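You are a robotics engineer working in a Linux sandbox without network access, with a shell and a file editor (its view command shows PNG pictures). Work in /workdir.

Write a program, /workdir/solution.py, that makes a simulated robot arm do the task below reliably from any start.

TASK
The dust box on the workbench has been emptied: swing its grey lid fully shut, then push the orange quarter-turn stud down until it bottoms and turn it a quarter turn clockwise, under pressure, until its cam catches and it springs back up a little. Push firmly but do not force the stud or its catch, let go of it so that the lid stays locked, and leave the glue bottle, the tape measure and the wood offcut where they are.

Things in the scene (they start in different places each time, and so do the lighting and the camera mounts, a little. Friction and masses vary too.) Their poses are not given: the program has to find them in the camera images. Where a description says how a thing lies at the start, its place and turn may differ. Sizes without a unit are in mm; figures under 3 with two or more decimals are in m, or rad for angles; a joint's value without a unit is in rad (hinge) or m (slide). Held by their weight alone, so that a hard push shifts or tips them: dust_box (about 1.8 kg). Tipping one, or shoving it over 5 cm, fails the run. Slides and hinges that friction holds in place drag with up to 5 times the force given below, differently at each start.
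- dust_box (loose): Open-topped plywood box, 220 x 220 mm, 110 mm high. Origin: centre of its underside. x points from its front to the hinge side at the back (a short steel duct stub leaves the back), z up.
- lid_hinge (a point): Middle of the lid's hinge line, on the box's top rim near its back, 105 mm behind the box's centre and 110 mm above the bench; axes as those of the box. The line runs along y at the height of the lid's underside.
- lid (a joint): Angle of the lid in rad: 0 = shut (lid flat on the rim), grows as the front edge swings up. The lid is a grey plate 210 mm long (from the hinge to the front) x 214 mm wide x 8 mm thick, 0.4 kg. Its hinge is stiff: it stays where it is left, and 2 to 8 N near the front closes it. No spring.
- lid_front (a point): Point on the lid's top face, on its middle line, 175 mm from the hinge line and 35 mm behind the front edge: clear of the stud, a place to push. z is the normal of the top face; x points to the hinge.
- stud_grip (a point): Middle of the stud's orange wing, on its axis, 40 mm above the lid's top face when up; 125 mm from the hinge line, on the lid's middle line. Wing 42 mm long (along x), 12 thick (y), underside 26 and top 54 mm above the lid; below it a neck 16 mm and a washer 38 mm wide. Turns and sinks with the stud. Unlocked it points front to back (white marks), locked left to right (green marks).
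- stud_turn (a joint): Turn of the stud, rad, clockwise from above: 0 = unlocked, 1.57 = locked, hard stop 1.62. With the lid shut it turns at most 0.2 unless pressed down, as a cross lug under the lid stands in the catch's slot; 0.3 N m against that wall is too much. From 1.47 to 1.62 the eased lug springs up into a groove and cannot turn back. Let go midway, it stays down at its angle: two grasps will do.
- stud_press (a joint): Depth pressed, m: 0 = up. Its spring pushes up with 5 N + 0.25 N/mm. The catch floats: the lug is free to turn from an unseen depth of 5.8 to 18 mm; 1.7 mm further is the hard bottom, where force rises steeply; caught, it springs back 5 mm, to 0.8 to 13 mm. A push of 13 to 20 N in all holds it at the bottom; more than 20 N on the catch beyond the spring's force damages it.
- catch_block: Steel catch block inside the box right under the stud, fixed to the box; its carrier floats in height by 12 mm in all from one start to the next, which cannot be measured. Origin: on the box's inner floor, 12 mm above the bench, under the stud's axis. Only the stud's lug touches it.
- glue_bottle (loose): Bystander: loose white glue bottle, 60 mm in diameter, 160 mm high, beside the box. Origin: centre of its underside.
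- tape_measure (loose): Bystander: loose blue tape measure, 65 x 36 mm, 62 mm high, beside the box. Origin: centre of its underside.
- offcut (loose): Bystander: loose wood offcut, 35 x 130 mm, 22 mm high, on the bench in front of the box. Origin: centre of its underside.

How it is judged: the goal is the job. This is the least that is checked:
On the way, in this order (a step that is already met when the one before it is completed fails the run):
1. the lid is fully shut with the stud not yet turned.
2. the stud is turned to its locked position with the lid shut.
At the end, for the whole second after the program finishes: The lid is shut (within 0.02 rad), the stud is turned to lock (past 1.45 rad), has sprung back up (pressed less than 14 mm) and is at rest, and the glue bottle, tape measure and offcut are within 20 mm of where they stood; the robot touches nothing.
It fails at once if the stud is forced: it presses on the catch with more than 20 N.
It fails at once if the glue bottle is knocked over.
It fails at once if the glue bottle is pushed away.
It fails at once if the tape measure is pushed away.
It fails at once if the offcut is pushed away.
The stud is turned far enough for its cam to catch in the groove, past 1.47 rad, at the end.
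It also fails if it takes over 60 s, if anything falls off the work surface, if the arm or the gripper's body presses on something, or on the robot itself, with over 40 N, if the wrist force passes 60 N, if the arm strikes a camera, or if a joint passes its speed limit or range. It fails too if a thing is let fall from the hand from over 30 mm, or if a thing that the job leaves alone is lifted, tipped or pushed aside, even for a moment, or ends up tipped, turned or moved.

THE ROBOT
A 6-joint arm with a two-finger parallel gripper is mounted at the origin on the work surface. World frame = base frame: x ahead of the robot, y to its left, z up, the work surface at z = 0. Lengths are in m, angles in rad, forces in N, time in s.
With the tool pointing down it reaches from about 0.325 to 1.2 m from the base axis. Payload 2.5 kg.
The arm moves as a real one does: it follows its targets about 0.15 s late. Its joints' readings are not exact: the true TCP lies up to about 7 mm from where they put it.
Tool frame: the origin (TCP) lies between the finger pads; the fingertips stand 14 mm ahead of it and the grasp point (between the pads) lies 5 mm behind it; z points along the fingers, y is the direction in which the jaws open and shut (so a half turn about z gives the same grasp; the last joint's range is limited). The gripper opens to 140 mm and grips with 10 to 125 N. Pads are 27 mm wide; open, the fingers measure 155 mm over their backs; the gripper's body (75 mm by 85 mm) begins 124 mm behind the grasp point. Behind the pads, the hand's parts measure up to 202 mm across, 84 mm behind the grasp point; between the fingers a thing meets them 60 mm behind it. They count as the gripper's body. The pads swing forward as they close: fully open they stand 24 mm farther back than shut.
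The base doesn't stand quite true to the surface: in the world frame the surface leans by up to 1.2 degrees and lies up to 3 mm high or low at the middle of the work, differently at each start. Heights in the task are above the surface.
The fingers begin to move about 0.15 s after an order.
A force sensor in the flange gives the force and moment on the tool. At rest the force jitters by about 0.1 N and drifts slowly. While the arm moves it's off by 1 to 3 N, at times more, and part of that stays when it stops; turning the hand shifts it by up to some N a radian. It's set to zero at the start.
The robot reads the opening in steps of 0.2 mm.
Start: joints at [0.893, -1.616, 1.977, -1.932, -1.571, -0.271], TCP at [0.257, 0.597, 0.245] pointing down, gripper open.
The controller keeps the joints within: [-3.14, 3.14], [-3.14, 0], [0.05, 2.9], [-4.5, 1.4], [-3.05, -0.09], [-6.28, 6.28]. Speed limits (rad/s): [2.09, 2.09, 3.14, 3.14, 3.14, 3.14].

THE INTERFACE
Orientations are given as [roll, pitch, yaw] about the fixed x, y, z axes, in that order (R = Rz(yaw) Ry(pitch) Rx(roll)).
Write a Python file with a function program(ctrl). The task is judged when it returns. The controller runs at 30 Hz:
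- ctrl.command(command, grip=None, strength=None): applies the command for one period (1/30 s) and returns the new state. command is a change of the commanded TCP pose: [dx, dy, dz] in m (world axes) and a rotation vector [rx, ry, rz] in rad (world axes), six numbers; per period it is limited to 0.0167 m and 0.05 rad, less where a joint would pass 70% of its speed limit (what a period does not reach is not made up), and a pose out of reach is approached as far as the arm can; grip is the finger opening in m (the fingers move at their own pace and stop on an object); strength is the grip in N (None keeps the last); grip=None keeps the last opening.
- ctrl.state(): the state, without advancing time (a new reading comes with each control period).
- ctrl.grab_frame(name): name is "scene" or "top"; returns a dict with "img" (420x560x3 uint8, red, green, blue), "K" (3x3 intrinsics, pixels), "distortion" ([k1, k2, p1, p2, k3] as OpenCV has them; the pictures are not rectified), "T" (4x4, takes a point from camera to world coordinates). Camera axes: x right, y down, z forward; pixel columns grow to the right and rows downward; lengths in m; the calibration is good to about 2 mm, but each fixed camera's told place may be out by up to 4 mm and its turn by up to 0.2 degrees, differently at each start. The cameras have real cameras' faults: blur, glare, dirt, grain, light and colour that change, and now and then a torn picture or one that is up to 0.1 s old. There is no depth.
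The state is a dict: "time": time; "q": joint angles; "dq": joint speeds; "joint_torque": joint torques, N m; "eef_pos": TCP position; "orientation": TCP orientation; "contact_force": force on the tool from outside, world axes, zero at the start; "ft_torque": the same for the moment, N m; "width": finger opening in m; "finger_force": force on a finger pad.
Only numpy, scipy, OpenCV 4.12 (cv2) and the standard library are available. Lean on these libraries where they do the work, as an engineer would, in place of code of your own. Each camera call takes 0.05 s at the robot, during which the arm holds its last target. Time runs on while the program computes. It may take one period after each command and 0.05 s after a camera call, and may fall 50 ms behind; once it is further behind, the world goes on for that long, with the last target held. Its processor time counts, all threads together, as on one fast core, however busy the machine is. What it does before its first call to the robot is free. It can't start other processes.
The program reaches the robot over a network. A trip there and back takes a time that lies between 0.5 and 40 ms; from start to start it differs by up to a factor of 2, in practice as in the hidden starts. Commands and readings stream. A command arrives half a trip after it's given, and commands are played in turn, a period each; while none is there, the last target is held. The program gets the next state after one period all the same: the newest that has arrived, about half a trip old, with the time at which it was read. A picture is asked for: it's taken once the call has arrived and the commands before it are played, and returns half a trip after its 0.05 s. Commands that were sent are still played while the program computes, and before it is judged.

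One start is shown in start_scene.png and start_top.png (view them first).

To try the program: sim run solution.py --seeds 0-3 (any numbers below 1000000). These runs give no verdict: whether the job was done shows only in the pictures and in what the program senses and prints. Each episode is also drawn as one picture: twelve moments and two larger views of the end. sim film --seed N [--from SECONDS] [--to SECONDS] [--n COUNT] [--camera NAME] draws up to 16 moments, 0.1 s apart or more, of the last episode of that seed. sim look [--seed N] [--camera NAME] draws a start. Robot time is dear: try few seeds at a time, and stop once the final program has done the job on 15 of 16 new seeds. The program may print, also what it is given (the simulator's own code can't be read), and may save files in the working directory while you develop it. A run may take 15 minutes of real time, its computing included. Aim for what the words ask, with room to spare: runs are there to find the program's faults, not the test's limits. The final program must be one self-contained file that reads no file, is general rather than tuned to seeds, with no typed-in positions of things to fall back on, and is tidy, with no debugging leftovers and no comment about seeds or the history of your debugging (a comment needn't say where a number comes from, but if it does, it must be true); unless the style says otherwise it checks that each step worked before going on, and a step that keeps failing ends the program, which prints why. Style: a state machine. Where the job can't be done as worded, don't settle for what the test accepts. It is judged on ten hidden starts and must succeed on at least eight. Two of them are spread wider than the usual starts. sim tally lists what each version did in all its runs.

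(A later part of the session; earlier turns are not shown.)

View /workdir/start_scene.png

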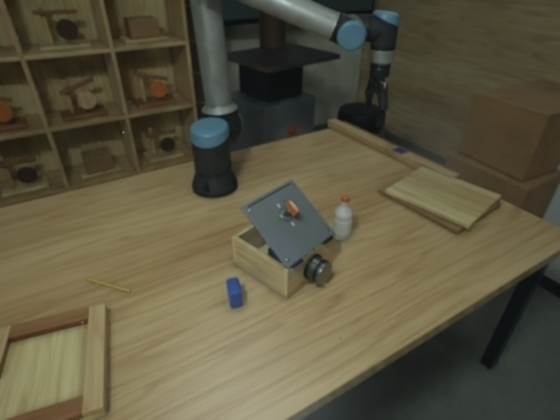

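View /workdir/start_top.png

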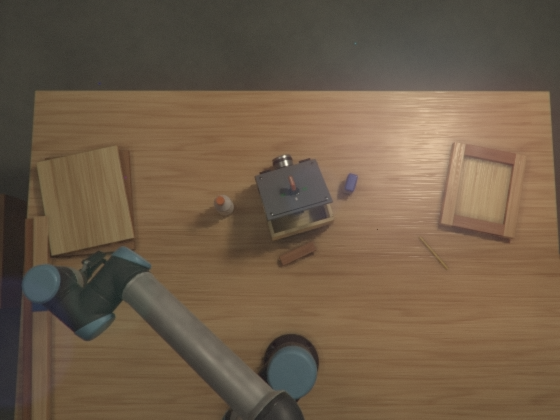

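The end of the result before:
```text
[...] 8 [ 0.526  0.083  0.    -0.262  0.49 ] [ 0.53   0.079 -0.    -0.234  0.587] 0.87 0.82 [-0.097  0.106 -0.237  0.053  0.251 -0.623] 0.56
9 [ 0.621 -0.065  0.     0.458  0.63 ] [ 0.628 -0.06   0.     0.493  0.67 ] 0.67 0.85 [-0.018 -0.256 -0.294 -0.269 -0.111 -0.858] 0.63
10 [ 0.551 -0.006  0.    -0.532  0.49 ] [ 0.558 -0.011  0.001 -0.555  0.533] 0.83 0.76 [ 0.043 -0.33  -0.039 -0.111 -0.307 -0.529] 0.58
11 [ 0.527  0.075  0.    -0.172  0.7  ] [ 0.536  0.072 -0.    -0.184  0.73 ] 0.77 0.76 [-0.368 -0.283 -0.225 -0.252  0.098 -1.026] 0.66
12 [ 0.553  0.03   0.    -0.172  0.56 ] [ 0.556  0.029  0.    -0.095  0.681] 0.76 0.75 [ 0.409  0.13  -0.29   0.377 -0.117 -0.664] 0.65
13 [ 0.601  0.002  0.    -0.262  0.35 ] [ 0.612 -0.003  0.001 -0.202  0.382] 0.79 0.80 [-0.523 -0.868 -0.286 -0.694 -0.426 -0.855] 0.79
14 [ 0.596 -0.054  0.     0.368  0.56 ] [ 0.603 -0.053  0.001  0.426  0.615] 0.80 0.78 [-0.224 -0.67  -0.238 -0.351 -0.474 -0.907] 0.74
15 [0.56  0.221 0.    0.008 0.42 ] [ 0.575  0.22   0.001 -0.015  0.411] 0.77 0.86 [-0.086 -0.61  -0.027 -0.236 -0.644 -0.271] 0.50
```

```bash
cd /workdir; cat > dev/exp1.py <<'E'
import sys,pickle; sys.path.insert(0,'/workdir/dev')
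exec(open('/workdir/dev/vis.py').read())
DT=1/30
LOG=[]; FR=[]
class Arm:
    def __init__(s,ctrl):
        s.c=ctrl; s.s=ctrl.state(); s.pos=np.array(s.s['eef_pos']); s.yaw=s.s['orientation'][2]; s.zero=np.zeros(6); s.tag=''; s.w=0.14
    def step(s,pos=None,yaw=None,grip=None,strength=None):
        pos=s.pos if pos is None else np.array(pos); yaw=s.yaw if yaw is None else yaw
        s.s=s.c.command(np.r_[pos-s.pos,0,0,yaw-s.yaw],grip,strength); s.pos=pos; s.yaw=yaw
        if grip is not None: s.w=grip
        LOG.append(dict(s.s,cmd=pos.copy(),cyaw=yaw,tag=s.tag,zero=s.zero.copy(),cw=s.w))
    @property
    def f(s): return np.r_[s.s['contact_force'],s.s['ft_torque']]-s.zero
    def wait(s,t,**k):
        for _ in range(round(t/DT)): s.step(**k)
    def tare(s):
        s.wait(.3); a=[]
        for _ in range(5): s.step(); a.append(s.f)
        s.zero=s.zero+np.mean(a,0)
    def move(s,pos,yaw=None,v=0.25,**k):
        yaw=s.yaw if yaw is None else yaw; p0,y0=s.pos,s.yaw
        n=int(max(np.linalg.norm(pos-p0)/v,abs(yaw-y0)/0.9,0.3)/DT)+1
        for i in range(1,n+1):
            u=(1-np.cos(np.pi*i/n))/2; s.step(p0+u*(pos-p0),y0+u*(yaw-y0),**k)
def look(c):
    fr={n:[c.grab_frame(n) for _ in range(3)] for n in('top','scene')}; FR.append(fr)
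    V=[View(fr[n]) for n in fr]; p,q,_,_=refine_box(V,search_box(V)); print(p.round(4),q); return p
def program(c):
    try: run(c)
    finally: pickle.dump((LOG,FR),open('/workdir/data/exp1.pkl','wb'))
def run(c):
    a=Arm(c); home=a.pos.copy(); p=look(c); Z=np.array([0,0,1.])
    ex=np.array([np.cos(p[3]),np.sin(p[3]),0]); ey=np.cross(Z,ex)
    def tip(th): return lid_to_world(np.r_[p[:4],th],[0.18,0.04,0])[0]+0.0135*ex+0.014*Z
    st=tip(p[4]+0.15); a.tag='go'
    a.move(np.r_[home[:2],0.38],grip=0,strength=60); a.move(np.r_[st[:2],0.38],p[3]); a.move(st); a.tare(); a.tag='swing'
    for th in np.arange(p[4]+.15,0.09,-0.25*DT):
        a.step(tip(th))
        if np.linalg.norm(a.f[:3])>25: print('blocked'); return
    a.tag='seat'
    while a.f[2]<15 and a.pos[2]>0.11: a.step(a.pos-Z*0.005*DT)
    a.wait(.5); zl=a.s['eef_pos'][2]; print('lid z',zl); a.tag='back'
    a.move(a.pos+Z*0.12); a.move(home); a.wait(.2); p=look(c)
    ex=np.array([np.cos(p[3]),np.sin(p[3]),0]); ey=np.cross(Z,ex)
    g=lid_to_world(np.r_[p[:4],0],[STUD_R,0,0])[0]; g[2]=zl+0.031
    a.move(g+Z*0.08,p[3]-np.pi/2,grip=0.075,strength=20); a.move(g,v=0.08)
    for ax,L,yaw in((ex,0.042,p[3]-np.pi/2),(ey,0.012,p[3])):
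        a.tag='rot'; a.move(a.pos,yaw); a.wait(.5,grip=L+0.03); a.tare(); a.tag='pinch'; w=L+0.03
        while abs(a.f[:3]@ax)<1.5 and w>L-0.002:
            w-=0.012*DT; a.step(grip=w)
        wd=a.s['width']; sg=np.sign(a.f[:3]@ax); a.wait(.5); print('touch',wd,a.s['width'],a.f.round(2))
        a.tag='shift'; a.move(a.pos+sg*ax*(wd-L)/2); a.wait(.3)
        a.tag='close'; a.wait(.8,grip=0,strength=40); print(a.s['width'],a.f.round(2)); a.tag='null'
        for _ in range(30): a.step(a.pos+ax*(a.f[:3]@ax)*0.0003*DT)
        print(a.s['width'],a.f.round(2), a.pos-g)
        if L>0.02: a.wait(.6,grip=0.07)
    a.tag='press'; z0=a.pos[2]
    while a.f[2]<14 and z0-a.pos[2]<0.024: a.step(a.pos-Z*0.003*DT,strength=60)
    a.wait(.6); print(z0-a.pos[2],a.f.round(2)); a.tag='turn'
    y0=a.yaw
    while y0-a.yaw<1.56 and abs(a.f[5])<0.25: a.step(yaw=a.yaw-0.5*DT)
    a.wait(.5); print(y0-a.yaw,a.f.round(2)); a.tag='ease'
    for _ in range(60): a.step(a.pos+Z*0.0035*DT)
    a.wait(.3); a.tag='rel'; a.wait(.8,grip=0.06); a.move(a.pos+Z*0.1); a.move(home); a.wait(.2); look(c)
E
cat > dev/plot.py <<'E'
import sys,pickle,numpy as np,cv2
def plot(L,out,t0=0,t1=99):
    L=[l for l in L if t0<=l['time']<=t1]
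    t=np.array([l['time'] for l in L]); A=lambda k:np.array([l[k] for l in L])
    F=np.c_[A('contact_force'),A('ft_torque')]-A('zero')
    rows=[('F xyz',F[:,:3]),('M xyz',F[:,3:]),('z cmd/meas mm',1e3*np.c_[A('cmd')[:,2],A('eef_pos')[:,2]]),('cmd-meas mm',np.clip(1e3*(A('cmd')-A('eef_pos')),-4,4)),('width mm/ finger N',np.c_[A('width')*1e3,A('finger_force')]),('yaw',np.c_[A('cyaw'),A('orientation')[:,2]])]
    W,H=1700,220; im=np.full((H*len(rows),W,3),255,np.uint8); X=lambda x:(70+(x-t[0])/(t[-1]-t[0])*(W-80))
    for r,(n,Y) in enumerate(rows):
        lo,hi=Y.min(),Y.max()+1e-6; f=lambda y:r*H+H-12-(y-lo)/(hi-lo)*(H-30)
        for y in np.linspace(lo,hi,6): cv2.line(im,(70,int(f(y))),(W,int(f(y))),(225,)*3); cv2.putText(im,'%.2f'%y,(2,int(f(y))),0,.42,(0,0,0))
        for k in range(Y.shape[1]): cv2.polylines(im,[np.c_[X(t),f(Y[:,k])].astype(np.int32)],False,[(0,0,255),(0,160,0),(255,0,0)][k],1,cv2.LINE_AA)
        cv2.putText(im,n,(80,r*H+26),0,.5,(0,0,0))
    for i,l in enumerate(L):
        if i==0 or l['tag']!=L[i-1]['tag']: cv2.line(im,(int(X(t[i])),0),(int(X(t[i])),9999),(180,)*3); cv2.putText(im,'%s %.1f'%(l['tag'][:7],t[i]),(int(X(t[i])),10+(i%3)*H),0,.4,(0,0,0))
    cv2.imwrite(out,im)
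if __name__=='__main__':
    plot(pickle.load(open(sys.argv[1],'rb'))[0],'pics/plot.png',*map(float,sys.argv[2:]))
E
sim run dev/exp1.py --seeds 5; python3 dev/plot.py data/exp1.pkl; ls pics
```

View /workdir/pics/plot.png

```text
seed 5: ran (47.03 s, 0.32 s of it while the program computed)
  peaks (forces smoothed over 0.04 s; joint_speed as a share of its limit): {'wrist_N': 25.27, 'joint_speed': 0.44}
  printed:
    [ 4.700e-01  8.970e-02  4.000e-04 -1.932e-01  5.494e-01] 0.7589285714285714
    lid z 0.13094779986610305
    [ 0.4662  0.0923  0.0009 -0.1843 -0.0327] 0.8482142857142857
    touch 0.043865 0.04216 [ 4.08 -0.82  0.4  -0.19 -1.41 -0.04]
    0.040145 [-2.99  0.14  4.37  0.19  1.28 -0.07]
    0.040145 [-0.6  -0.35  4.31  0.03  0.31 -0.08] [ 4.35384748e-04 -8.11650015e-05  0.00000000e+00]
    touch 0.018755 0.016895 [ 0.22  3.84  0.99  1.43 -0.15 -0.04]
    0.010075 [-1.91 -3.48  4.22 -1.09  0.57 -0.17]
    0.010075 [-0.58 -0.16  3.81  0.33  0.19 -0.17] [0.00094378 0.00264594 0.        ]
    0.00889999999999902 [-10.43   2.02  21.63   1.1    3.72  -0.2 ]
    1.5666666666666655 [-10.8   -2.6   21.24   0.67   3.57  -0.06]
    [ 0.4658  0.0925  0.0011 -0.1872 -0.0413] 0.8214285714285714
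seed 5 drawn, picture: /workdir/pics/film_17_5.png
1 run
f0.png
f1.png
film_17_5.png
m_scene.png
m_top.png
plot.png
```

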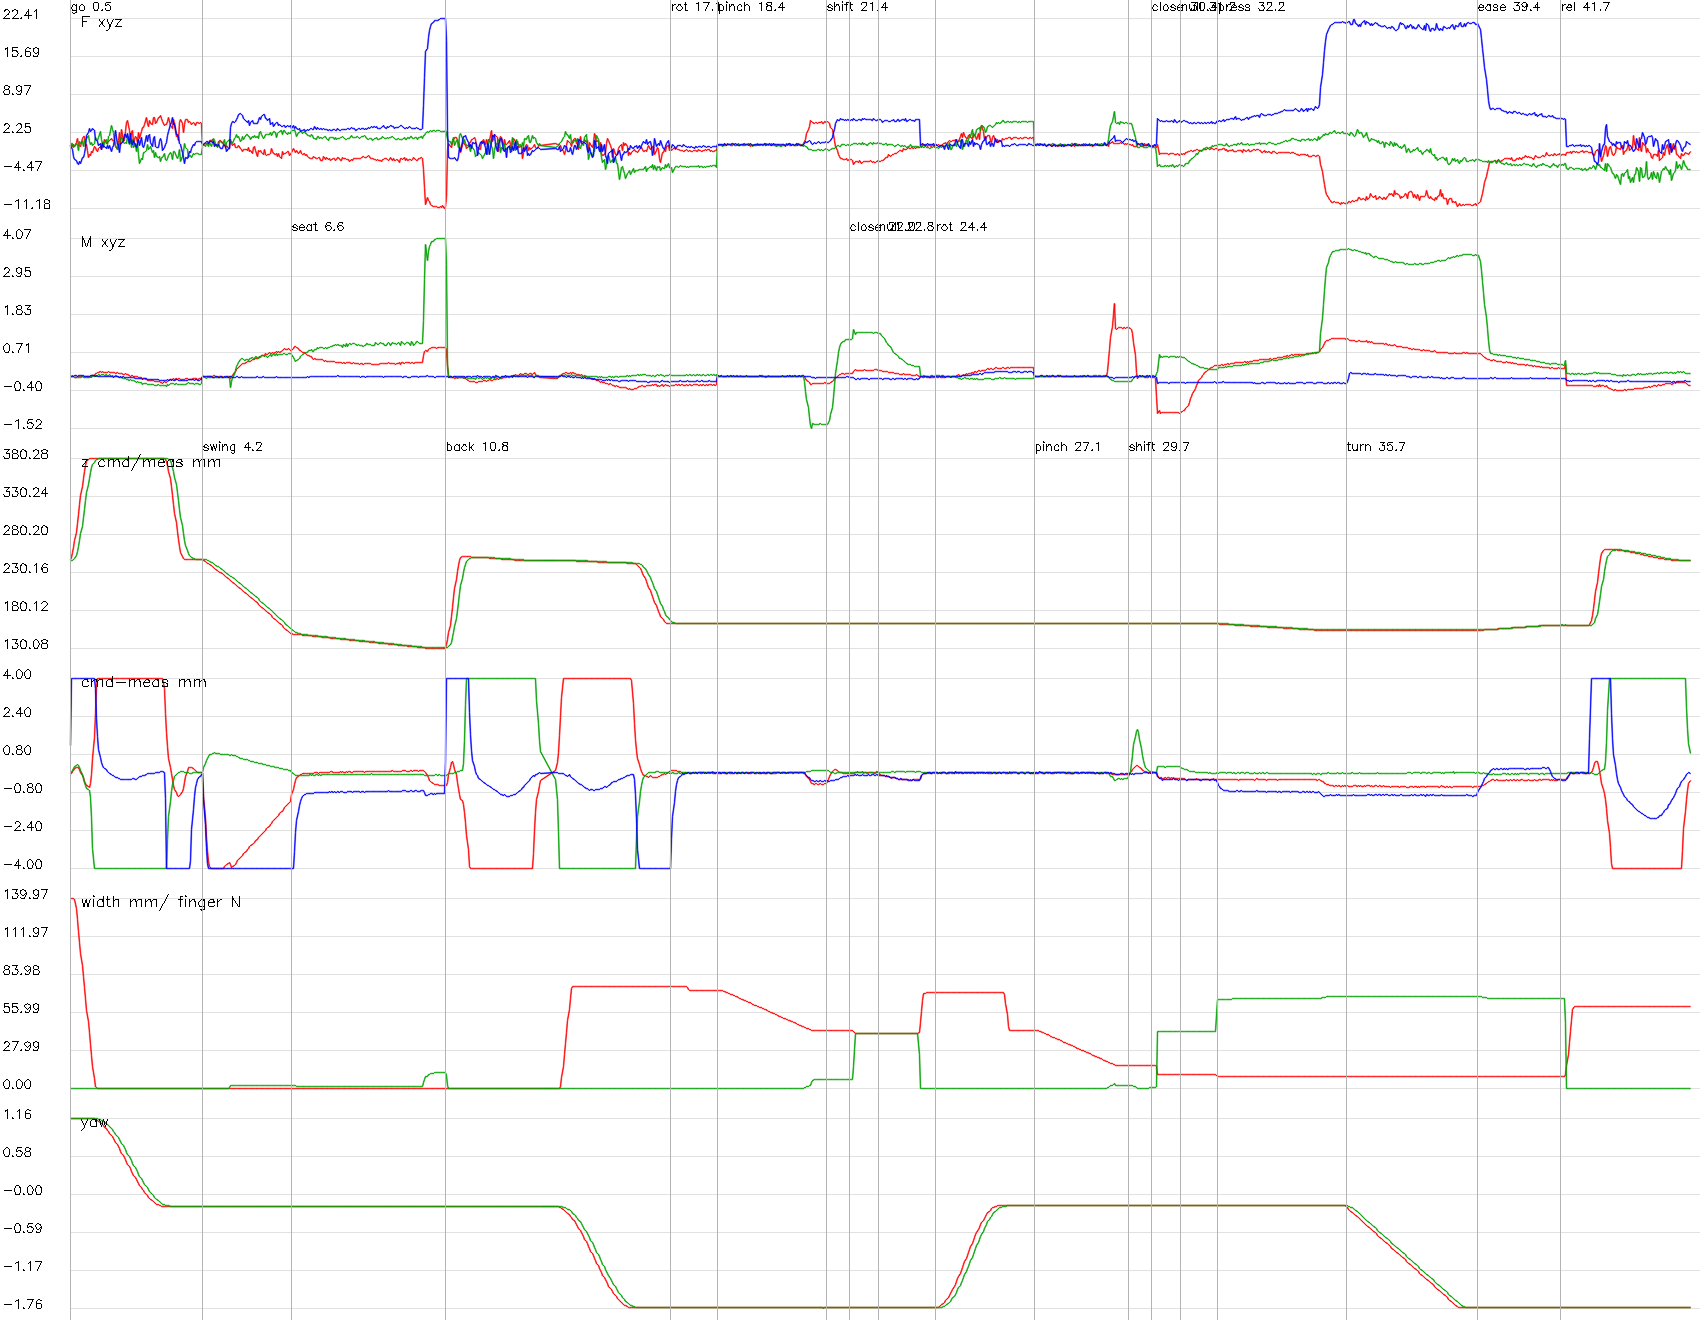

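View /workdir/pics/film_17_5.png

```bash
cd /workdir; python3 - <<'E'
import pickle,numpy as np
np.set_printoptions(precision=2,suppress=True,linewidth=170)
L,FR=pickle.load(open('data/exp1.pkl','rb'))
for a,b in((10.0,10.85),(20.6,21.6),(29.0,29.5),(30.3,30.7),(34.7,36.2),(38.6,39.9)):
  print()
  for l in L:
    if a<=l['time']<=b: print('%.2f'%l['time'],l['tag'],l['cmd']*1e3,(l['eef_pos']-l['cmd'])*1e3,np.r_[l['contact_force'],l['ft_torque']]-l['zero'],'%.1f %.1f %.1f'%(l['cw']*1e3,l['width']*1e3,l['finger_force']))
E
```

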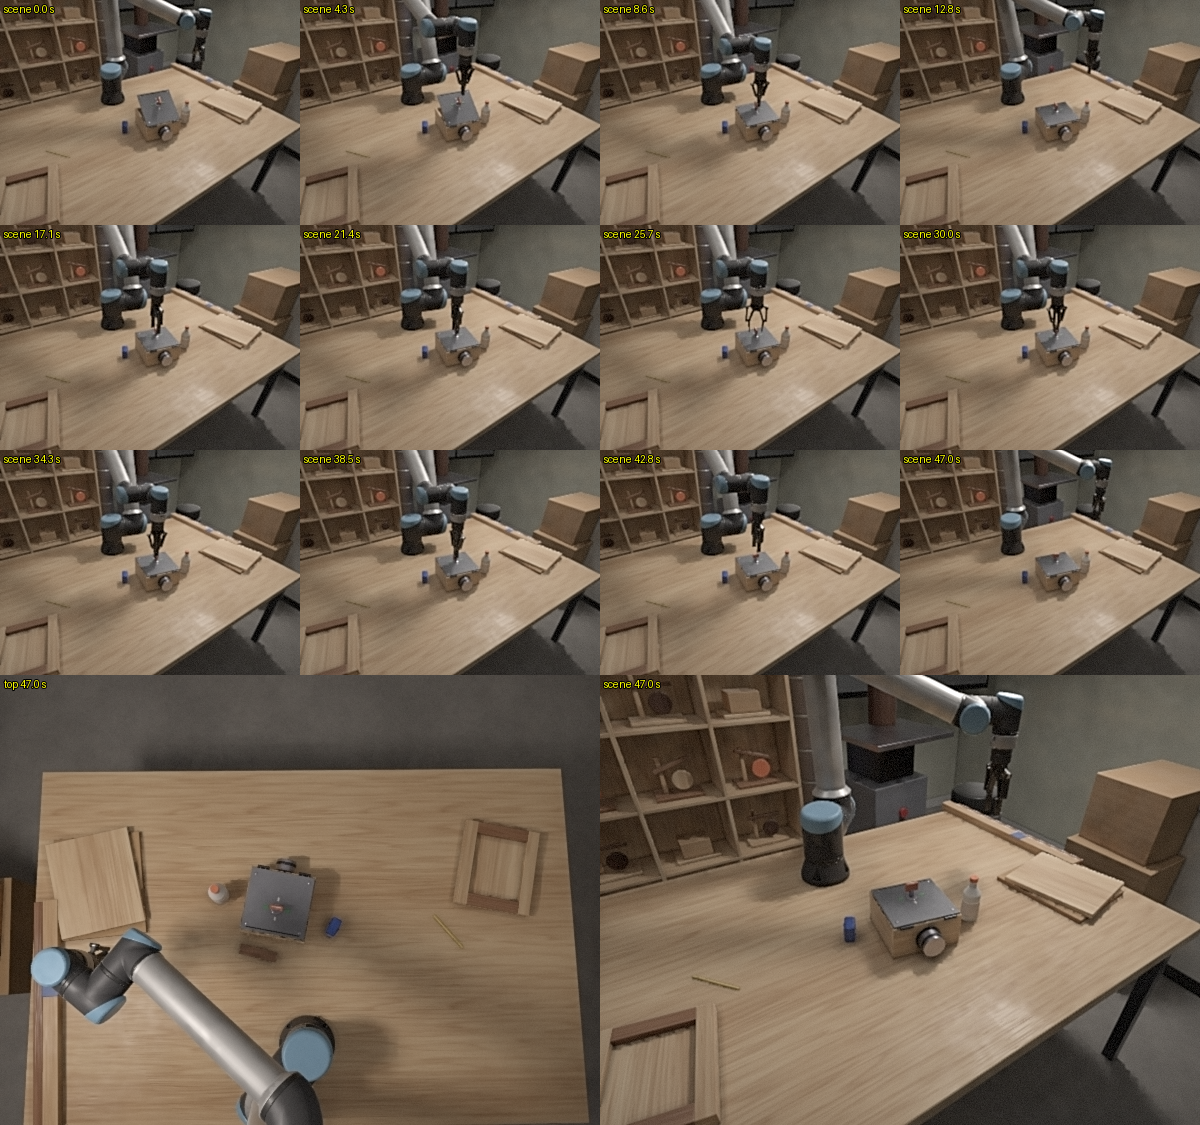

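```text

10.02 seat [418.75 140.53 131.58] [-0.1   0.08  0.76] [-2.62  1.23  2.85  0.4   0.97 -0.02] 0.0 0.0 1.5
10.05 seat [418.75 140.53 131.42] [-0.1   0.06  0.75] [-2.71  1.26  3.    0.41  1.02 -0.02] 0.0 0.0 1.5
10.08 seat [418.75 140.53 131.25] [-0.1   0.05  0.76] [-2.75  0.92  2.84  0.41  1.03 -0.02] 0.0 0.0 1.5
10.12 seat [418.75 140.53 131.08] [-0.08  0.06  0.77] [-2.36  1.32  2.82  0.41  1.   -0.03] 0.0 0.0 1.5
10.15 seat [418.75 140.53 130.92] [-0.09  0.05  0.77] [-2.42  1.3   2.66  0.39  0.97 -0.01] 0.0 0.0 1.5
10.18 seat [418.75 140.53 130.75] [-0.11  0.07  0.74] [-2.2   1.39  2.73  0.39  0.98 -0.  ] 0.0 0.0 1.5
10.22 seat [418.75 140.53 130.58] [-0.1   0.07  0.75] [-2.42  1.08  2.81  0.41  0.98 -0.01] 0.0 0.0 1.5
10.25 seat [418.75 140.53 130.42] [-0.09  0.07  0.75] [-4.34  1.62  7.    0.62  1.63 -0.01] 0.0 0.0 3.8
10.28 seat [418.75 140.53 130.25] [-0.07  0.09  0.84] [-7.64  1.64 11.83  0.72  2.85 -0.  ] 0.0 0.0 6.1
10.32 seat [418.75 140.53 130.08] [-0.03  0.1   0.93] [-10.6    1.97  16.43   0.77   3.89   0.01] 0.0 0.0 8.4
10.35 seat [418.75 140.53 130.08] [0.1  0.1  0.95] [-9.28  2.26 17.07  0.74  3.4   0.01] 0.0 0.0 8.6
10.38 seat [418.75 140.53 130.08] [0.2  0.09 0.91] [-9.89  2.16 19.    0.78  3.66 -0.  ] 0.0 0.0 9.6
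10.42 seat [418.75 140.53 130.08] [0.3 0.1 0.9] [-10.1    2.35  20.21   0.81   3.82  -0.01] 0.0 0.0 10.3
10.45 seat [418.75 140.53 130.08] [0.35 0.12 0.87] [-10.59   2.53  20.96   0.83   3.89  -0.  ] 0.0 0.0 10.6
10.48 seat [418.75 140.53 130.08] [0.39 0.09 0.86] [-10.76   2.3   21.37   0.84   3.95  -0.  ] 0.0 0.0 10.9
10.52 seat [418.75 140.53 130.08] [0.45 0.09 0.89] [-11.01   2.59  21.68   0.84   3.98  -0.01] 0.0 0.0 11.0
10.55 seat [418.75 140.53 130.08] [0.48 0.09 0.88] [-10.91   2.5   22.     0.85   4.02  -0.02] 0.0 0.0 11.1
10.58 seat [418.75 140.53 130.08] [0.5  0.08 0.89] [-10.92   2.29  21.99   0.84   4.02  -0.02] 0.0 0.0 11.2
10.62 seat [418.75 140.53 130.08] [0.5  0.08 0.87] [-10.88   2.57  22.     0.83   4.04   0.01] 0.0 0.0 11.2
10.65 seat [418.75 140.53 130.08] [0.49 0.09 0.87] [-11.07   2.54  22.04   0.85   4.06  -0.01] 0.0 0.0 11.2
10.68 seat [418.75 140.53 130.08] [0.51 0.07 0.85] [-11.11   2.5   22.14   0.84   4.04  -0.  ] 0.0 0.0 11.3
10.72 seat [418.75 140.53 130.08] [0.51 0.09 0.88] [-10.92   2.41  22.3    0.84   4.06  -0.01] 0.0 0.0 11.3
10.75 seat [418.75 140.53 130.08] [0.51 0.09 0.87] [-11.04   2.34  22.39   0.84   4.05  -0.01] 0.0 0.0 11.3
10.78 seat [418.75 140.53 130.08] [0.51 0.11 0.87] [-10.73   2.33  22.36   0.85   4.07  -0.  ] 0.0 0.0 11.3
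10.82 seat [418.75 140.53 130.08] [0.51 0.09 0.86] [-11.18   2.41  22.24   0.84   4.05   0.  ] 0.0 0.0 11.3
10.85 back [418.75 140.53 131.4 ] [ 0.52  0.09 -0.45] [-10.85   2.51  22.41   0.85   4.05  -0.01] 0.0 0.0 11.3

20.61 pinch [446.57  95.94 161.95] [ 0.01 -0.02 -0.01] [ 0.2   0.14  0.07  0.02 -0.02 -0.  ] 44.8 46.7 0.0
20.64 pinch [446.57  95.94 161.95] [-0.01 -0.01 -0.01] [ 0.11 -0.11  0.09  0.   -0.02  0.01] 44.4 46.2 0.0
20.68 pinch [446.57  95.94 161.95] [-0.01 -0.01 -0.02] [ 0.1  -0.17 -0.15  0.   -0.01  0.  ] 44.0 45.9 0.0
20.71 pinch [446.57  95.94 161.95] [-0.01 -0.   -0.02] [-0.19 -0.02 -0.06 -0.01 -0.01  0.03] 43.6 45.4 0.0
20.74 pinch [446.57  95.94 161.95] [ 0.   -0.02 -0.01] [ 0.13 -0.24  0.13  0.   -0.01  0.01] 43.2 45.1 0.0
20.77 pinch [446.57  95.94 161.95] [ 0.   -0.01 -0.01] [ 0.5  -0.2   0.26 -0.02 -0.15  0.  ] 42.8 44.6 0.2
20.81 pinch [446.57  95.94 161.95] [ 0.08 -0.02  0.06] [ 0.95 -0.3   0.6  -0.07 -0.45  0.01] 42.4 44.3 0.6
20.84 pinch [446.57  95.94 161.95] [ 0.16 -0.05  0.1 ] [ 2.06 -0.39  0.42 -0.11 -0.67 -0.02] 42.0 43.9 1.0
20.88 pinch [446.57  95.94 161.95] [ 0.24 -0.04  0.18] [ 2.69 -0.76  0.51 -0.15 -0.92 -0.01] 42.0 43.6 1.3
20.91 pinch [446.57  95.94 161.95] [ 0.28 -0.07  0.2 ] [ 3.22 -0.92  0.82 -0.19 -1.2  -0.02] 42.0 43.1 1.7
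20.94 pinch [446.57  95.94 161.95] [ 0.36 -0.08  0.27] [ 4.2  -0.82  0.62 -0.23 -1.45 -0.02] 42.0 42.8 2.1
20.98 pinch [446.57  95.94 161.95] [ 0.44 -0.09  0.31] [ 4.09 -0.89  0.29 -0.23 -1.52 -0.03] 42.0 42.3 4.0
21.01 pinch [446.57  95.94 161.95] [ 0.45 -0.09  0.34] [ 3.91 -0.97  0.09 -0.22 -1.4  -0.04] 42.0 42.2 5.8
21.04 pinch [446.57  95.94 161.95] [ 0.47 -0.1   0.35] [ 3.82 -1.06  0.45 -0.22 -1.41 -0.04] 42.0 42.2 5.9
21.07 pinch [446.57  95.94 161.95] [ 0.46 -0.1   0.34] [ 3.9  -1.04  0.2  -0.22 -1.41 -0.05] 42.0 42.2 5.9
21.11 pinch [446.57  95.94 161.95] [ 0.46 -0.12  0.33] [ 3.85 -0.94  0.29 -0.21 -1.42 -0.04] 42.0 42.2 5.9
21.14 pinch [446.57  95.94 161.95] [ 0.48 -0.11  0.35] [ 3.82 -0.84  0.44 -0.22 -1.41 -0.04] 42.0 42.2 5.9
21.18 pinch [446.57  95.94 161.95] [ 0.48 -0.13  0.36] [ 3.94 -0.9   0.6  -0.21 -1.42 -0.05] 42.0 42.2 5.9
21.21 pinch [446.57  95.94 161.95] [ 0.45 -0.11  0.33] [ 3.88 -0.97  0.28 -0.22 -1.4  -0.04] 42.0 42.2 5.9
21.24 pinch [446.57  95.94 161.95] [ 0.46 -0.11  0.34] [ 4.05 -0.83  0.38 -0.2  -1.4  -0.03] 42.0 42.2 5.9
21.27 pinch [446.57  95.94 161.95] [ 0.47 -0.11  0.36] [ 3.8  -1.07  0.45 -0.22 -1.42 -0.04] 42.0 42.2 5.9
21.31 pinch [446.57  95.94 161.95] [ 0.47 -0.12  0.34] [ 3.67 -1.06  0.34 -0.22 -1.42 -0.04] 42.0 42.2 5.9
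21.34 pinch [446.57  95.94 161.95] [ 0.46 -0.11  0.33] [ 4.08 -0.82  0.4  -0.19 -1.41 -0.04] 42.0 42.2 5.9
21.38 shift [446.59  95.94 161.95] [ 0.45 -0.1   0.36] [ 3.93 -0.74  0.49 -0.21 -1.41 -0.04] 42.0 42.2 5.9
21.41 shift [446.66  95.92 161.95] [ 0.38 -0.1   0.33] [ 4.03 -0.87  0.48 -0.21 -1.4  -0.04] 42.0 42.2 5.9
21.44 shift [446.76  95.9  161.95] [ 0.27 -0.09  0.34] [ 3.88 -0.95  0.43 -0.21 -1.37 -0.03] 42.0 42.2 5.9
21.48 shift [446.89  95.88 161.95] [ 0.17 -0.04  0.34] [ 3.72 -1.    0.61 -0.21 -1.3  -0.03] 42.0 42.2 5.9
21.51 shift [447.03  95.85 161.95] [ 0.05 -0.03  0.34] [ 3.02 -0.88  0.68 -0.18 -1.13 -0.04] 42.0 42.2 5.9
21.54 shift [447.17  95.83 161.95] [-0.05 -0.01  0.32] [ 2.73 -0.71  1.24 -0.16 -0.92 -0.04] 42.0 42.2 5.9
21.57 shift [447.3   95.8  161.95] [-0.12 -0.01  0.32] [ 1.76 -0.59  2.14 -0.12 -0.63 -0.03] 42.0 42.2 6.0

29.01 pinch [447.01  95.86 161.95] [ 0.04 -0.01  0.03] [-0.04  0.12 -0.08 -0.    0.01  0.01] 19.2 21.1 0.0
29.04 pinch [447.01  95.86 161.95] [ 0.03 -0.03  0.02] [-0.01 -0.   -0.07  0.02  0.    0.01] 18.8 20.6 0.0
29.07 pinch [447.01  95.86 161.95] [-0.01 -0.01 -0.02] [-0.04 -0.03  0.31 -0.01  0.01  0.  ] 18.4 20.3 0.0
29.11 pinch [447.01  95.86 161.95] [ 0.   -0.01 -0.01] [-0.22 -0.14 -0.2   0.   -0.    0.01] 18.0 19.8 0.0
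29.14 pinch [447.01  95.86 161.95] [ 0.    0.01 -0.02] [ 0.13  0.23  0.11  0.14  0.   -0.01] 17.6 19.5 0.2
29.18 pinch [447.01  95.86 161.95] [-0.01  0.03 -0.03] [-0.28  0.95  0.31  0.47 -0.04 -0.02] 17.2 19.1 0.6
29.21 pinch [447.01  95.86 161.95] [0.03 0.05 0.01] [ 0.44  2.33  0.61  0.8  -0.06 -0.03] 16.8 18.8 1.1
29.24 pinch [447.01  95.86 161.95] [ 0.02  0.13 -0.01] [ 0.13  3.45  0.81  1.14 -0.09 -0.04] 16.8 18.3 1.6
29.27 pinch [447.01  95.86 161.95] [0.05 0.16 0.01] [ 0.6   4.19  1.13  1.48 -0.12 -0.05] 16.8 18.0 2.0
29.31 pinch [447.01  95.86 161.95] [0.05 0.23 0.02] [ 0.2   5.07  1.32  1.83 -0.14 -0.06] 16.8 17.5 2.5
29.34 pinch [447.01  95.86 161.95] [0.06 0.31 0.04] [ 0.25  5.83  1.62  2.14 -0.16 -0.06] 16.8 17.2 3.0
29.38 pinch [447.01  95.86 161.95] [0.08 0.32 0.06] [ 0.24  3.93  0.65  1.41 -0.16 -0.03] 16.8 16.9 2.0
29.41 pinch [447.01  95.86 161.95] [0.07 0.26 0.05] [ 0.3   3.82  0.78  1.38 -0.16 -0.05] 16.8 16.9 2.0
29.44 pinch [447.01  95.86 161.95] [0.06 0.23 0.04] [ 0.14  3.95  0.8   1.43 -0.16 -0.03] 16.8 16.9 2.0
29.48 pinch [447.01  95.86 161.95] [0.07 0.24 0.05] [ 0.22  3.6   0.77  1.44 -0.15 -0.02] 16.8 16.9 2.0

30.31 shift [447.62  99.18 161.95] [-0.   -0.08 -0.01] [-0.13 -0.31 -0.08 -0.02  0.01  0.01] 16.8 16.7 0.0
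30.34 shift [447.62  99.18 161.95] [-0.   -0.05  0.  ] [-0.18 -0.33 -0.39 -0.04  0.    0.  ] 16.8 16.7 0.0
30.38 close [447.62  99.18 161.95] [ 0.01 -0.05 -0.  ] [-0.23 -0.45 -0.18 -0.03  0.01  0.  ] 0.0 16.7 0.0
30.41 close [447.62  99.18 161.95] [-0.01 -0.03 -0.02] [-0.27 -0.43 -0.24 -0.03  0.02 -0.01] 0.0 16.7 0.0
30.44 close [447.62  99.18 161.95] [-0.02 -0.03 -0.02] [-0.1  -0.49  0.06 -0.05  0.01  0.  ] 0.0 16.7 0.0
30.48 close [447.62  99.18 161.95] [-0.01  0.   -0.02] [-0.31 -0.44 -0.18 -0.05  0.    0.01] 0.0 16.7 0.0
30.51 close [447.62  99.18 161.95] [-0.   -0.02 -0.02] [-0.54 -1.74  0.28 -0.58  0.08 -0.02] 0.0 16.0 0.8
30.54 close [447.62  99.18 161.95] [ 0.12 -0.28  0.13] [ 0.01 -3.87  4.7  -1.08  0.15 -0.2 ] 0.0 10.1 41.6
30.57 close [447.62  99.18 161.95] [ 0.23 -0.25  0.25] [-1.67 -3.44  4.34 -1.02  0.64 -0.19] 0.0 10.1 41.9
30.61 close [447.62  99.18 161.95] [ 0.19 -0.26  0.22] [-1.54 -3.85  4.12 -1.08  0.55 -0.19] 0.0 10.1 41.9
30.64 close [447.62  99.18 161.95] [ 0.2  -0.27  0.25] [-1.54 -3.81  4.29 -1.07  0.57 -0.19] 0.0 10.1 41.9
30.68 close [447.62  99.18 161.95] [ 0.23 -0.27  0.3 ] [-1.6  -3.84  4.02 -1.07  0.57 -0.18] 0.0 10.1 41.9

34.71 press [447.51  98.59 154.25] [0.29 0.02 0.81] [-2.03  1.06  6.33  0.67  0.65 -0.2 ] 0.0 8.8 65.8
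34.74 press [447.51  98.59 154.15] [0.28 0.04 0.8 ] [-2.01  0.81  6.29  0.67  0.66 -0.19] 0.0 8.8 65.8
34.77 press [447.51  98.59 154.05] [0.28 0.04 0.81] [-2.12  0.94  6.41  0.67  0.66 -0.19] 0.0 8.8 65.8
34.81 press [447.51  98.59 153.95] [0.26 0.05 0.79] [-1.84  0.82  6.27  0.68  0.69 -0.19] 0.0 8.8 65.8
34.84 press [447.51  98.59 153.85] [0.29 0.03 0.8 ] [-1.89  0.9   6.1   0.68  0.68 -0.2 ] 0.0 8.8 65.8
34.88 press [447.51  98.59 153.75] [0.27 0.03 0.81] [-1.84  1.02  6.49  0.7   0.69 -0.2 ] 0.0 8.8 65.8
34.91 press [447.51  98.59 153.65] [0.28 0.05 0.81] [-2.06  0.89  6.76  0.7   0.68 -0.2 ] 0.0 8.8 65.8
34.94 press [447.51  98.59 153.55] [0.31 0.03 0.83] [-1.9   0.7   6.4   0.7   0.7  -0.19] 0.0 8.8 65.8
34.98 press [447.51  98.59 153.45] [0.27 0.04 0.79] [-1.92  1.47  6.57  0.69  0.71 -0.2 ] 0.0 8.8 65.8
35.01 press [447.51  98.59 153.35] [0.29 0.03 0.82] [-2.14  1.    7.06  0.72  0.74 -0.2 ] 0.0 8.8 65.9
35.04 press [447.51  98.59 153.25] [0.3  0.04 0.85] [-3.46  1.3  10.14  0.79  1.26 -0.19] 0.0 8.8 66.2
35.08 press [447.51  98.59 153.15] [0.37 0.01 0.94] [-4.77  1.42 12.44  0.85  1.7  -0.18] 0.0 8.8 66.4
35.11 press [447.51  98.59 153.05] [0.38 0.02 1.  ] [-6.    1.79 14.58  0.91  2.12 -0.2 ] 0.0 8.8 66.6
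35.14 press [447.51  98.59 153.05] [0.45 0.   1.01] [-7.09  1.64 16.6   0.97  2.53 -0.2 ] 0.0 8.8 66.7
35.17 press [447.51  98.59 153.05] [0.45 0.02 0.96] [-8.06  2.04 18.27  1.01  2.9  -0.2 ] 0.0 8.8 66.9
35.21 press [447.51  98.59 153.05] [0.48 0.   0.95] [-8.77  1.74 19.47  1.06  3.19 -0.2 ] 0.0 8.8 67.1
35.24 press [447.51  98.59 153.05] [ 0.5  -0.01  0.94] [-9.28  1.86 20.38  1.06  3.36 -0.19] 0.0 8.8 67.2
35.27 press [447.51  98.59 153.05] [0.52 0.02 0.94] [-9.67  2.1  20.76  1.08  3.48 -0.21] 0.0 8.8 67.2
35.31 press [447.51  98.59 153.05] [0.52 0.01 0.92] [-9.8   2.1  21.05  1.09  3.56 -0.2 ] 0.0 8.8 67.3
35.34 press [447.51  98.59 153.05] [0.54 0.   0.94] [-10.17   1.96  21.28   1.1    3.62  -0.19] 0.0 8.8 67.3
35.38 press [447.51  98.59 153.05] [0.54 0.01 0.95] [-10.29   2.18  21.25   1.11   3.66  -0.2 ] 0.0 8.8 67.3
35.41 press [447.51  98.59 153.05] [0.56 0.   0.94] [-10.03   2.55  21.64   1.12   3.68  -0.19] 0.0 8.8 67.3
35.44 press [447.51  98.59 153.05] [0.52 0.   0.94] [-10.28   2.16  21.58   1.11   3.7   -0.19] 0.0 8.8 67.3
35.48 press [447.51  98.59 153.05] [0.52 0.   0.9 ] [-10.16   1.98  21.53   1.11   3.71  -0.21] 0.0 8.8 67.3
35.51 press [447.51  98.59 153.05] [ 0.56 -0.    0.94] [-10.19   2.09  21.67   1.11   3.71  -0.2 ] 0.0 8.8 67.3
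35.54 press [447.51  98.59 153.05] [0.54 0.01 0.92] [-10.19   2.18  21.53   1.1    3.71  -0.2 ] 0.0 8.8 67.3
35.58 press [447.51  98.59 153.05] [0.55 0.01 0.96] [-10.61   1.95  21.64   1.1    3.72  -0.2 ] 0.0 8.8 67.3
35.61 press [447.51  98.59 153.05] [0.57 0.02 0.97] [-10.26   2.13  21.66   1.11   3.73  -0.2 ] 0.0 8.8 67.3
35.64 press [447.51  98.59 153.05] [ 0.55 -0.02  0.94] [-10.45   2.32  21.71   1.1    3.72  -0.2 ] 0.0 8.8 67.3
35.67 press [447.51  98.59 153.05] [0.55 0.   0.94] [-10.21   1.99  21.63   1.11   3.73  -0.19] 0.0 8.8 67.3
35.71 press [447.51  98.59 153.05] [0.54 0.02 0.93] [-10.43   2.02  21.63   1.1    3.72  -0.2 ] 0.0 8.8 67.3
35.74 turn [447.51  98.59 153.05] [0.55 0.02 0.95] [-10.47   1.94  21.44   1.1    3.72  -0.2 ] 0.0 8.8 67.3
35.77 turn [447.51  98.59 153.05] [0.53 0.01 0.93] [-10.44   2.05  21.62   1.1    3.73  -0.15] 0.0 8.8 67.3
35.81 turn [447.51  98.59 153.05] [0.55 0.01 0.96] [-10.07   1.89  21.79   1.08   3.75  -0.05] 0.0 8.8 67.4
35.84 turn [447.51  98.59 153.05] [0.56 0.02 0.95] [-9.95  1.59 21.84  1.06  3.73  0.1 ] 0.0 8.8 67.4
35.88 turn [447.51  98.59 153.05] [0.57 0.   0.96] [-10.29   2.15  21.32   1.06   3.73   0.12] 0.0 8.8 67.4
35.91 turn [447.51  98.59 153.05] [ 0.55 -0.    0.94] [-9.91  1.92 21.33  1.04  3.71  0.09] 0.0 8.8 67.4
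35.94 turn [447.51  98.59 153.05] [0.54 0.   0.93] [-10.07   1.71  22.05   1.05   3.69   0.09] 0.0 8.8 67.4
35.98 turn [447.51  98.59 153.05] [0.55 0.01 0.96] [-9.98  1.54 22.11  1.05  3.72  0.09] 0.0 8.8 67.5
36.01 turn [447.51  98.59 153.05] [0.53 0.   0.93] [-9.8   1.68 21.5   1.02  3.69  0.09] 0.0 8.8 67.5
36.04 turn [447.51  98.59 153.05] [0.55 0.01 0.94] [-9.8   2.65 21.21  1.03  3.71  0.09] 0.0 8.8 67.5
36.08 turn [447.51  98.59 153.05] [0.53 0.02 0.93] [-9.27  2.36 20.84  1.05  3.67  0.07] 0.0 8.8 67.5
36.11 turn [447.51  98.59 153.05] [ 0.55 -0.01  0.94] [-9.36  1.93 21.21  1.04  3.68  0.08] 0.0 8.8 67.5
36.14 turn [447.51  98.59 153.05] [0.54 0.01 0.93] [-9.61  2.24 20.94  1.02  3.66  0.08] 0.0 8.8 67.5
36.17 turn [447.51  98.59 153.05] [0.56 0.01 0.95] [-9.71  2.13 21.52  1.03  3.65  0.07] 0.0 8.8 67.5

38.61 turn [447.51  98.59 153.05] [ 0.58 -0.03  0.94] [-9.51 -3.48 20.5   0.67  3.48 -0.05] 0.0 8.8 67.4
38.64 turn [447.51  98.59 153.05] [ 0.6  -0.02  0.96] [-9.52 -3.05 21.    0.68  3.49 -0.05] 0.0 8.8 67.4
38.67 turn [447.51  98.59 153.05] [ 0.6  -0.01  0.96] [-10.17  -2.51  21.3    0.69   3.49  -0.04] 0.0 8.8 67.4
38.71 turn [447.51  98.59 153.05] [ 0.58 -0.04  0.94] [-10.09  -2.72  20.71   0.68   3.51  -0.05] 0.0 8.8 67.4
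38.74 turn [447.51  98.59 153.05] [0.58 0.   0.95] [-10.17  -2.49  20.45   0.69   3.5   -0.06] 0.0 8.8 67.4
38.77 turn [447.51  98.59 153.05] [ 0.57 -0.    0.95] [-10.1   -3.01  21.16   0.68   3.51  -0.05] 0.0 8.8 67.4
38.81 turn [447.51  98.59 153.05] [ 0.59 -0.    0.97] [-10.86  -2.66  20.84   0.68   3.55  -0.05] 0.0 8.8 67.4
38.84 turn [447.51  98.59 153.05] [ 0.58 -0.02  0.94] [-10.73  -3.11  20.87   0.67   3.52  -0.07] 0.0 8.8 67.4
38.88 turn [447.51  98.59 153.05] [ 0.58 -0.02  0.95] [-10.37  -3.33  21.46   0.66   3.54  -0.07] 0.0 8.8 67.4
38.91 turn [447.51  98.59 153.05] [ 0.56 -0.01  0.93] [-10.74  -2.75  21.57   0.68   3.55  -0.05] 0.0 8.8 67.4
38.94 turn [447.51  98.59 153.05] [ 0.59 -0.02  0.95] [-10.77  -2.9   20.93   0.68   3.56  -0.05] 0.0 8.8 67.4
38.98 turn [447.51  98.59 153.05] [ 0.57 -0.02  0.94] [-10.56  -2.42  20.91   0.7    3.57  -0.04] 0.0 8.8 67.4
39.01 turn [447.51  98.59 153.05] [ 0.58 -0.01  0.95] [-10.67  -2.28  21.48   0.69   3.59  -0.05] 0.0 8.8 67.4
39.04 turn [447.51  98.59 153.05] [ 0.57 -0.02  0.94] [-10.49  -2.51  20.94   0.68   3.59  -0.06] 0.0 8.8 67.4
39.08 turn [447.51  98.59 153.05] [ 0.55 -0.01  0.92] [-10.59  -2.91  21.38   0.69   3.58  -0.06] 0.0 8.8 67.4
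39.11 turn [447.51  98.59 153.05] [ 0.58 -0.02  0.96] [-10.5   -2.98  21.57   0.67   3.57  -0.06] 0.0 8.8 67.4
39.14 turn [447.51  98.59 153.05] [ 0.58 -0.01  0.96] [-10.63  -2.8   21.47   0.68   3.57  -0.06] 0.0 8.8 67.4
39.17 turn [447.51  98.59 153.05] [ 0.58 -0.01  0.95] [-10.59  -2.82  21.4    0.68   3.57  -0.06] 0.0 8.8 67.4
39.21 turn [447.51  98.59 153.05] [ 0.56 -0.01  0.94] [-10.68  -2.79  21.51   0.68   3.58  -0.05] 0.0 8.8 67.4
39.24 turn [447.51  98.59 153.05] [ 0.6  -0.01  0.98] [-10.66  -2.57  21.58   0.67   3.56  -0.06] 0.0 8.8 67.4
39.27 turn [447.51  98.59 153.05] [ 0.56 -0.01  0.94] [-10.59  -3.02  21.57   0.67   3.56  -0.05] 0.0 8.8 67.4
39.31 turn [447.51  98.59 153.05] [0.56 0.   0.93] [-10.4   -2.67  21.32   0.66   3.57  -0.06] 0.0 8.8 67.4
39.34 turn [447.51  98.59 153.05] [ 0.57 -0.02  0.95] [-10.8   -2.6   21.24   0.67   3.57  -0.06] 0.0 8.8 67.4
39.38 ease [447.51  98.59 153.16] [ 0.57 -0.01  0.83] [-10.41  -2.58  21.45   0.67   3.59  -0.06] 0.0 8.8 67.4
39.41 ease [447.51  98.59 153.28] [ 0.58 -0.01  0.73] [-10.44  -2.65  21.14   0.67   3.54  -0.06] 0.0 8.8 67.4
39.44 ease [447.51  98.59 153.4 ] [0.58 0.   0.61] [-10.08  -2.86  20.36   0.66   3.37  -0.05] 0.0 8.8 67.3
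39.48 ease [447.51  98.59 153.51] [0.56 0.01 0.53] [-9.39 -2.86 18.79  0.64  3.1  -0.07] 0.0 8.8 67.2
39.51 ease [447.51  98.59 153.63] [0.53 0.01 0.43] [-8.54 -2.99 17.04  0.61  2.8  -0.07] 0.0 8.8 67.0
39.54 ease [447.51  98.59 153.75] [ 0.51 -0.02  0.35] [-7.75 -2.91 15.41  0.58  2.47 -0.06] 0.0 8.8 66.8
39.58 ease [447.51  98.59 153.86] [0.47 0.02 0.24] [-6.74 -3.01 13.6   0.54  2.1  -0.07] 0.0 8.8 66.6
39.61 ease [447.51  98.59 153.98] [0.42 0.02 0.17] [-5.62 -2.96 11.51  0.53  1.73 -0.05] 0.0 8.8 66.4
39.64 ease [447.51  98.59 154.1 ] [0.39 0.04 0.07] [-4.79 -3.07  9.68  0.51  1.39 -0.05] 0.0 8.8 66.2
39.67 ease [447.51  98.59 154.21] [0.36 0.06 0.  ] [-3.95 -2.87  7.88  0.5   1.06 -0.06] 0.0 8.8 66.1
39.71 ease [447.51  98.59 154.33] [ 0.34  0.05 -0.04] [-3.11 -3.08  6.78  0.49  0.78 -0.07] 0.0 8.8 65.9
39.74 ease [447.51  98.59 154.45] [ 0.31  0.05 -0.1 ] [-3.01 -3.15  6.29  0.47  0.67 -0.04] 0.0 8.8 65.9
39.77 ease [447.51  98.59 154.56] [ 0.29  0.07 -0.15] [-2.91 -3.12  6.42  0.47  0.67 -0.06] 0.0 8.8 65.9
39.81 ease [447.51  98.59 154.68] [ 0.28  0.04 -0.18] [-3.   -2.98  6.33  0.48  0.64 -0.07] 0.0 8.8 65.9
39.84 ease [447.51  98.59 154.8 ] [ 0.31  0.07 -0.16] [-2.87 -2.74  6.28  0.46  0.64 -0.03] 0.0 8.8 65.9
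39.88 ease [447.51  98.59 154.91] [ 0.31  0.07 -0.14] [-2.8  -3.03  6.2   0.47  0.65 -0.05] 0.0 8.8 65.9
```

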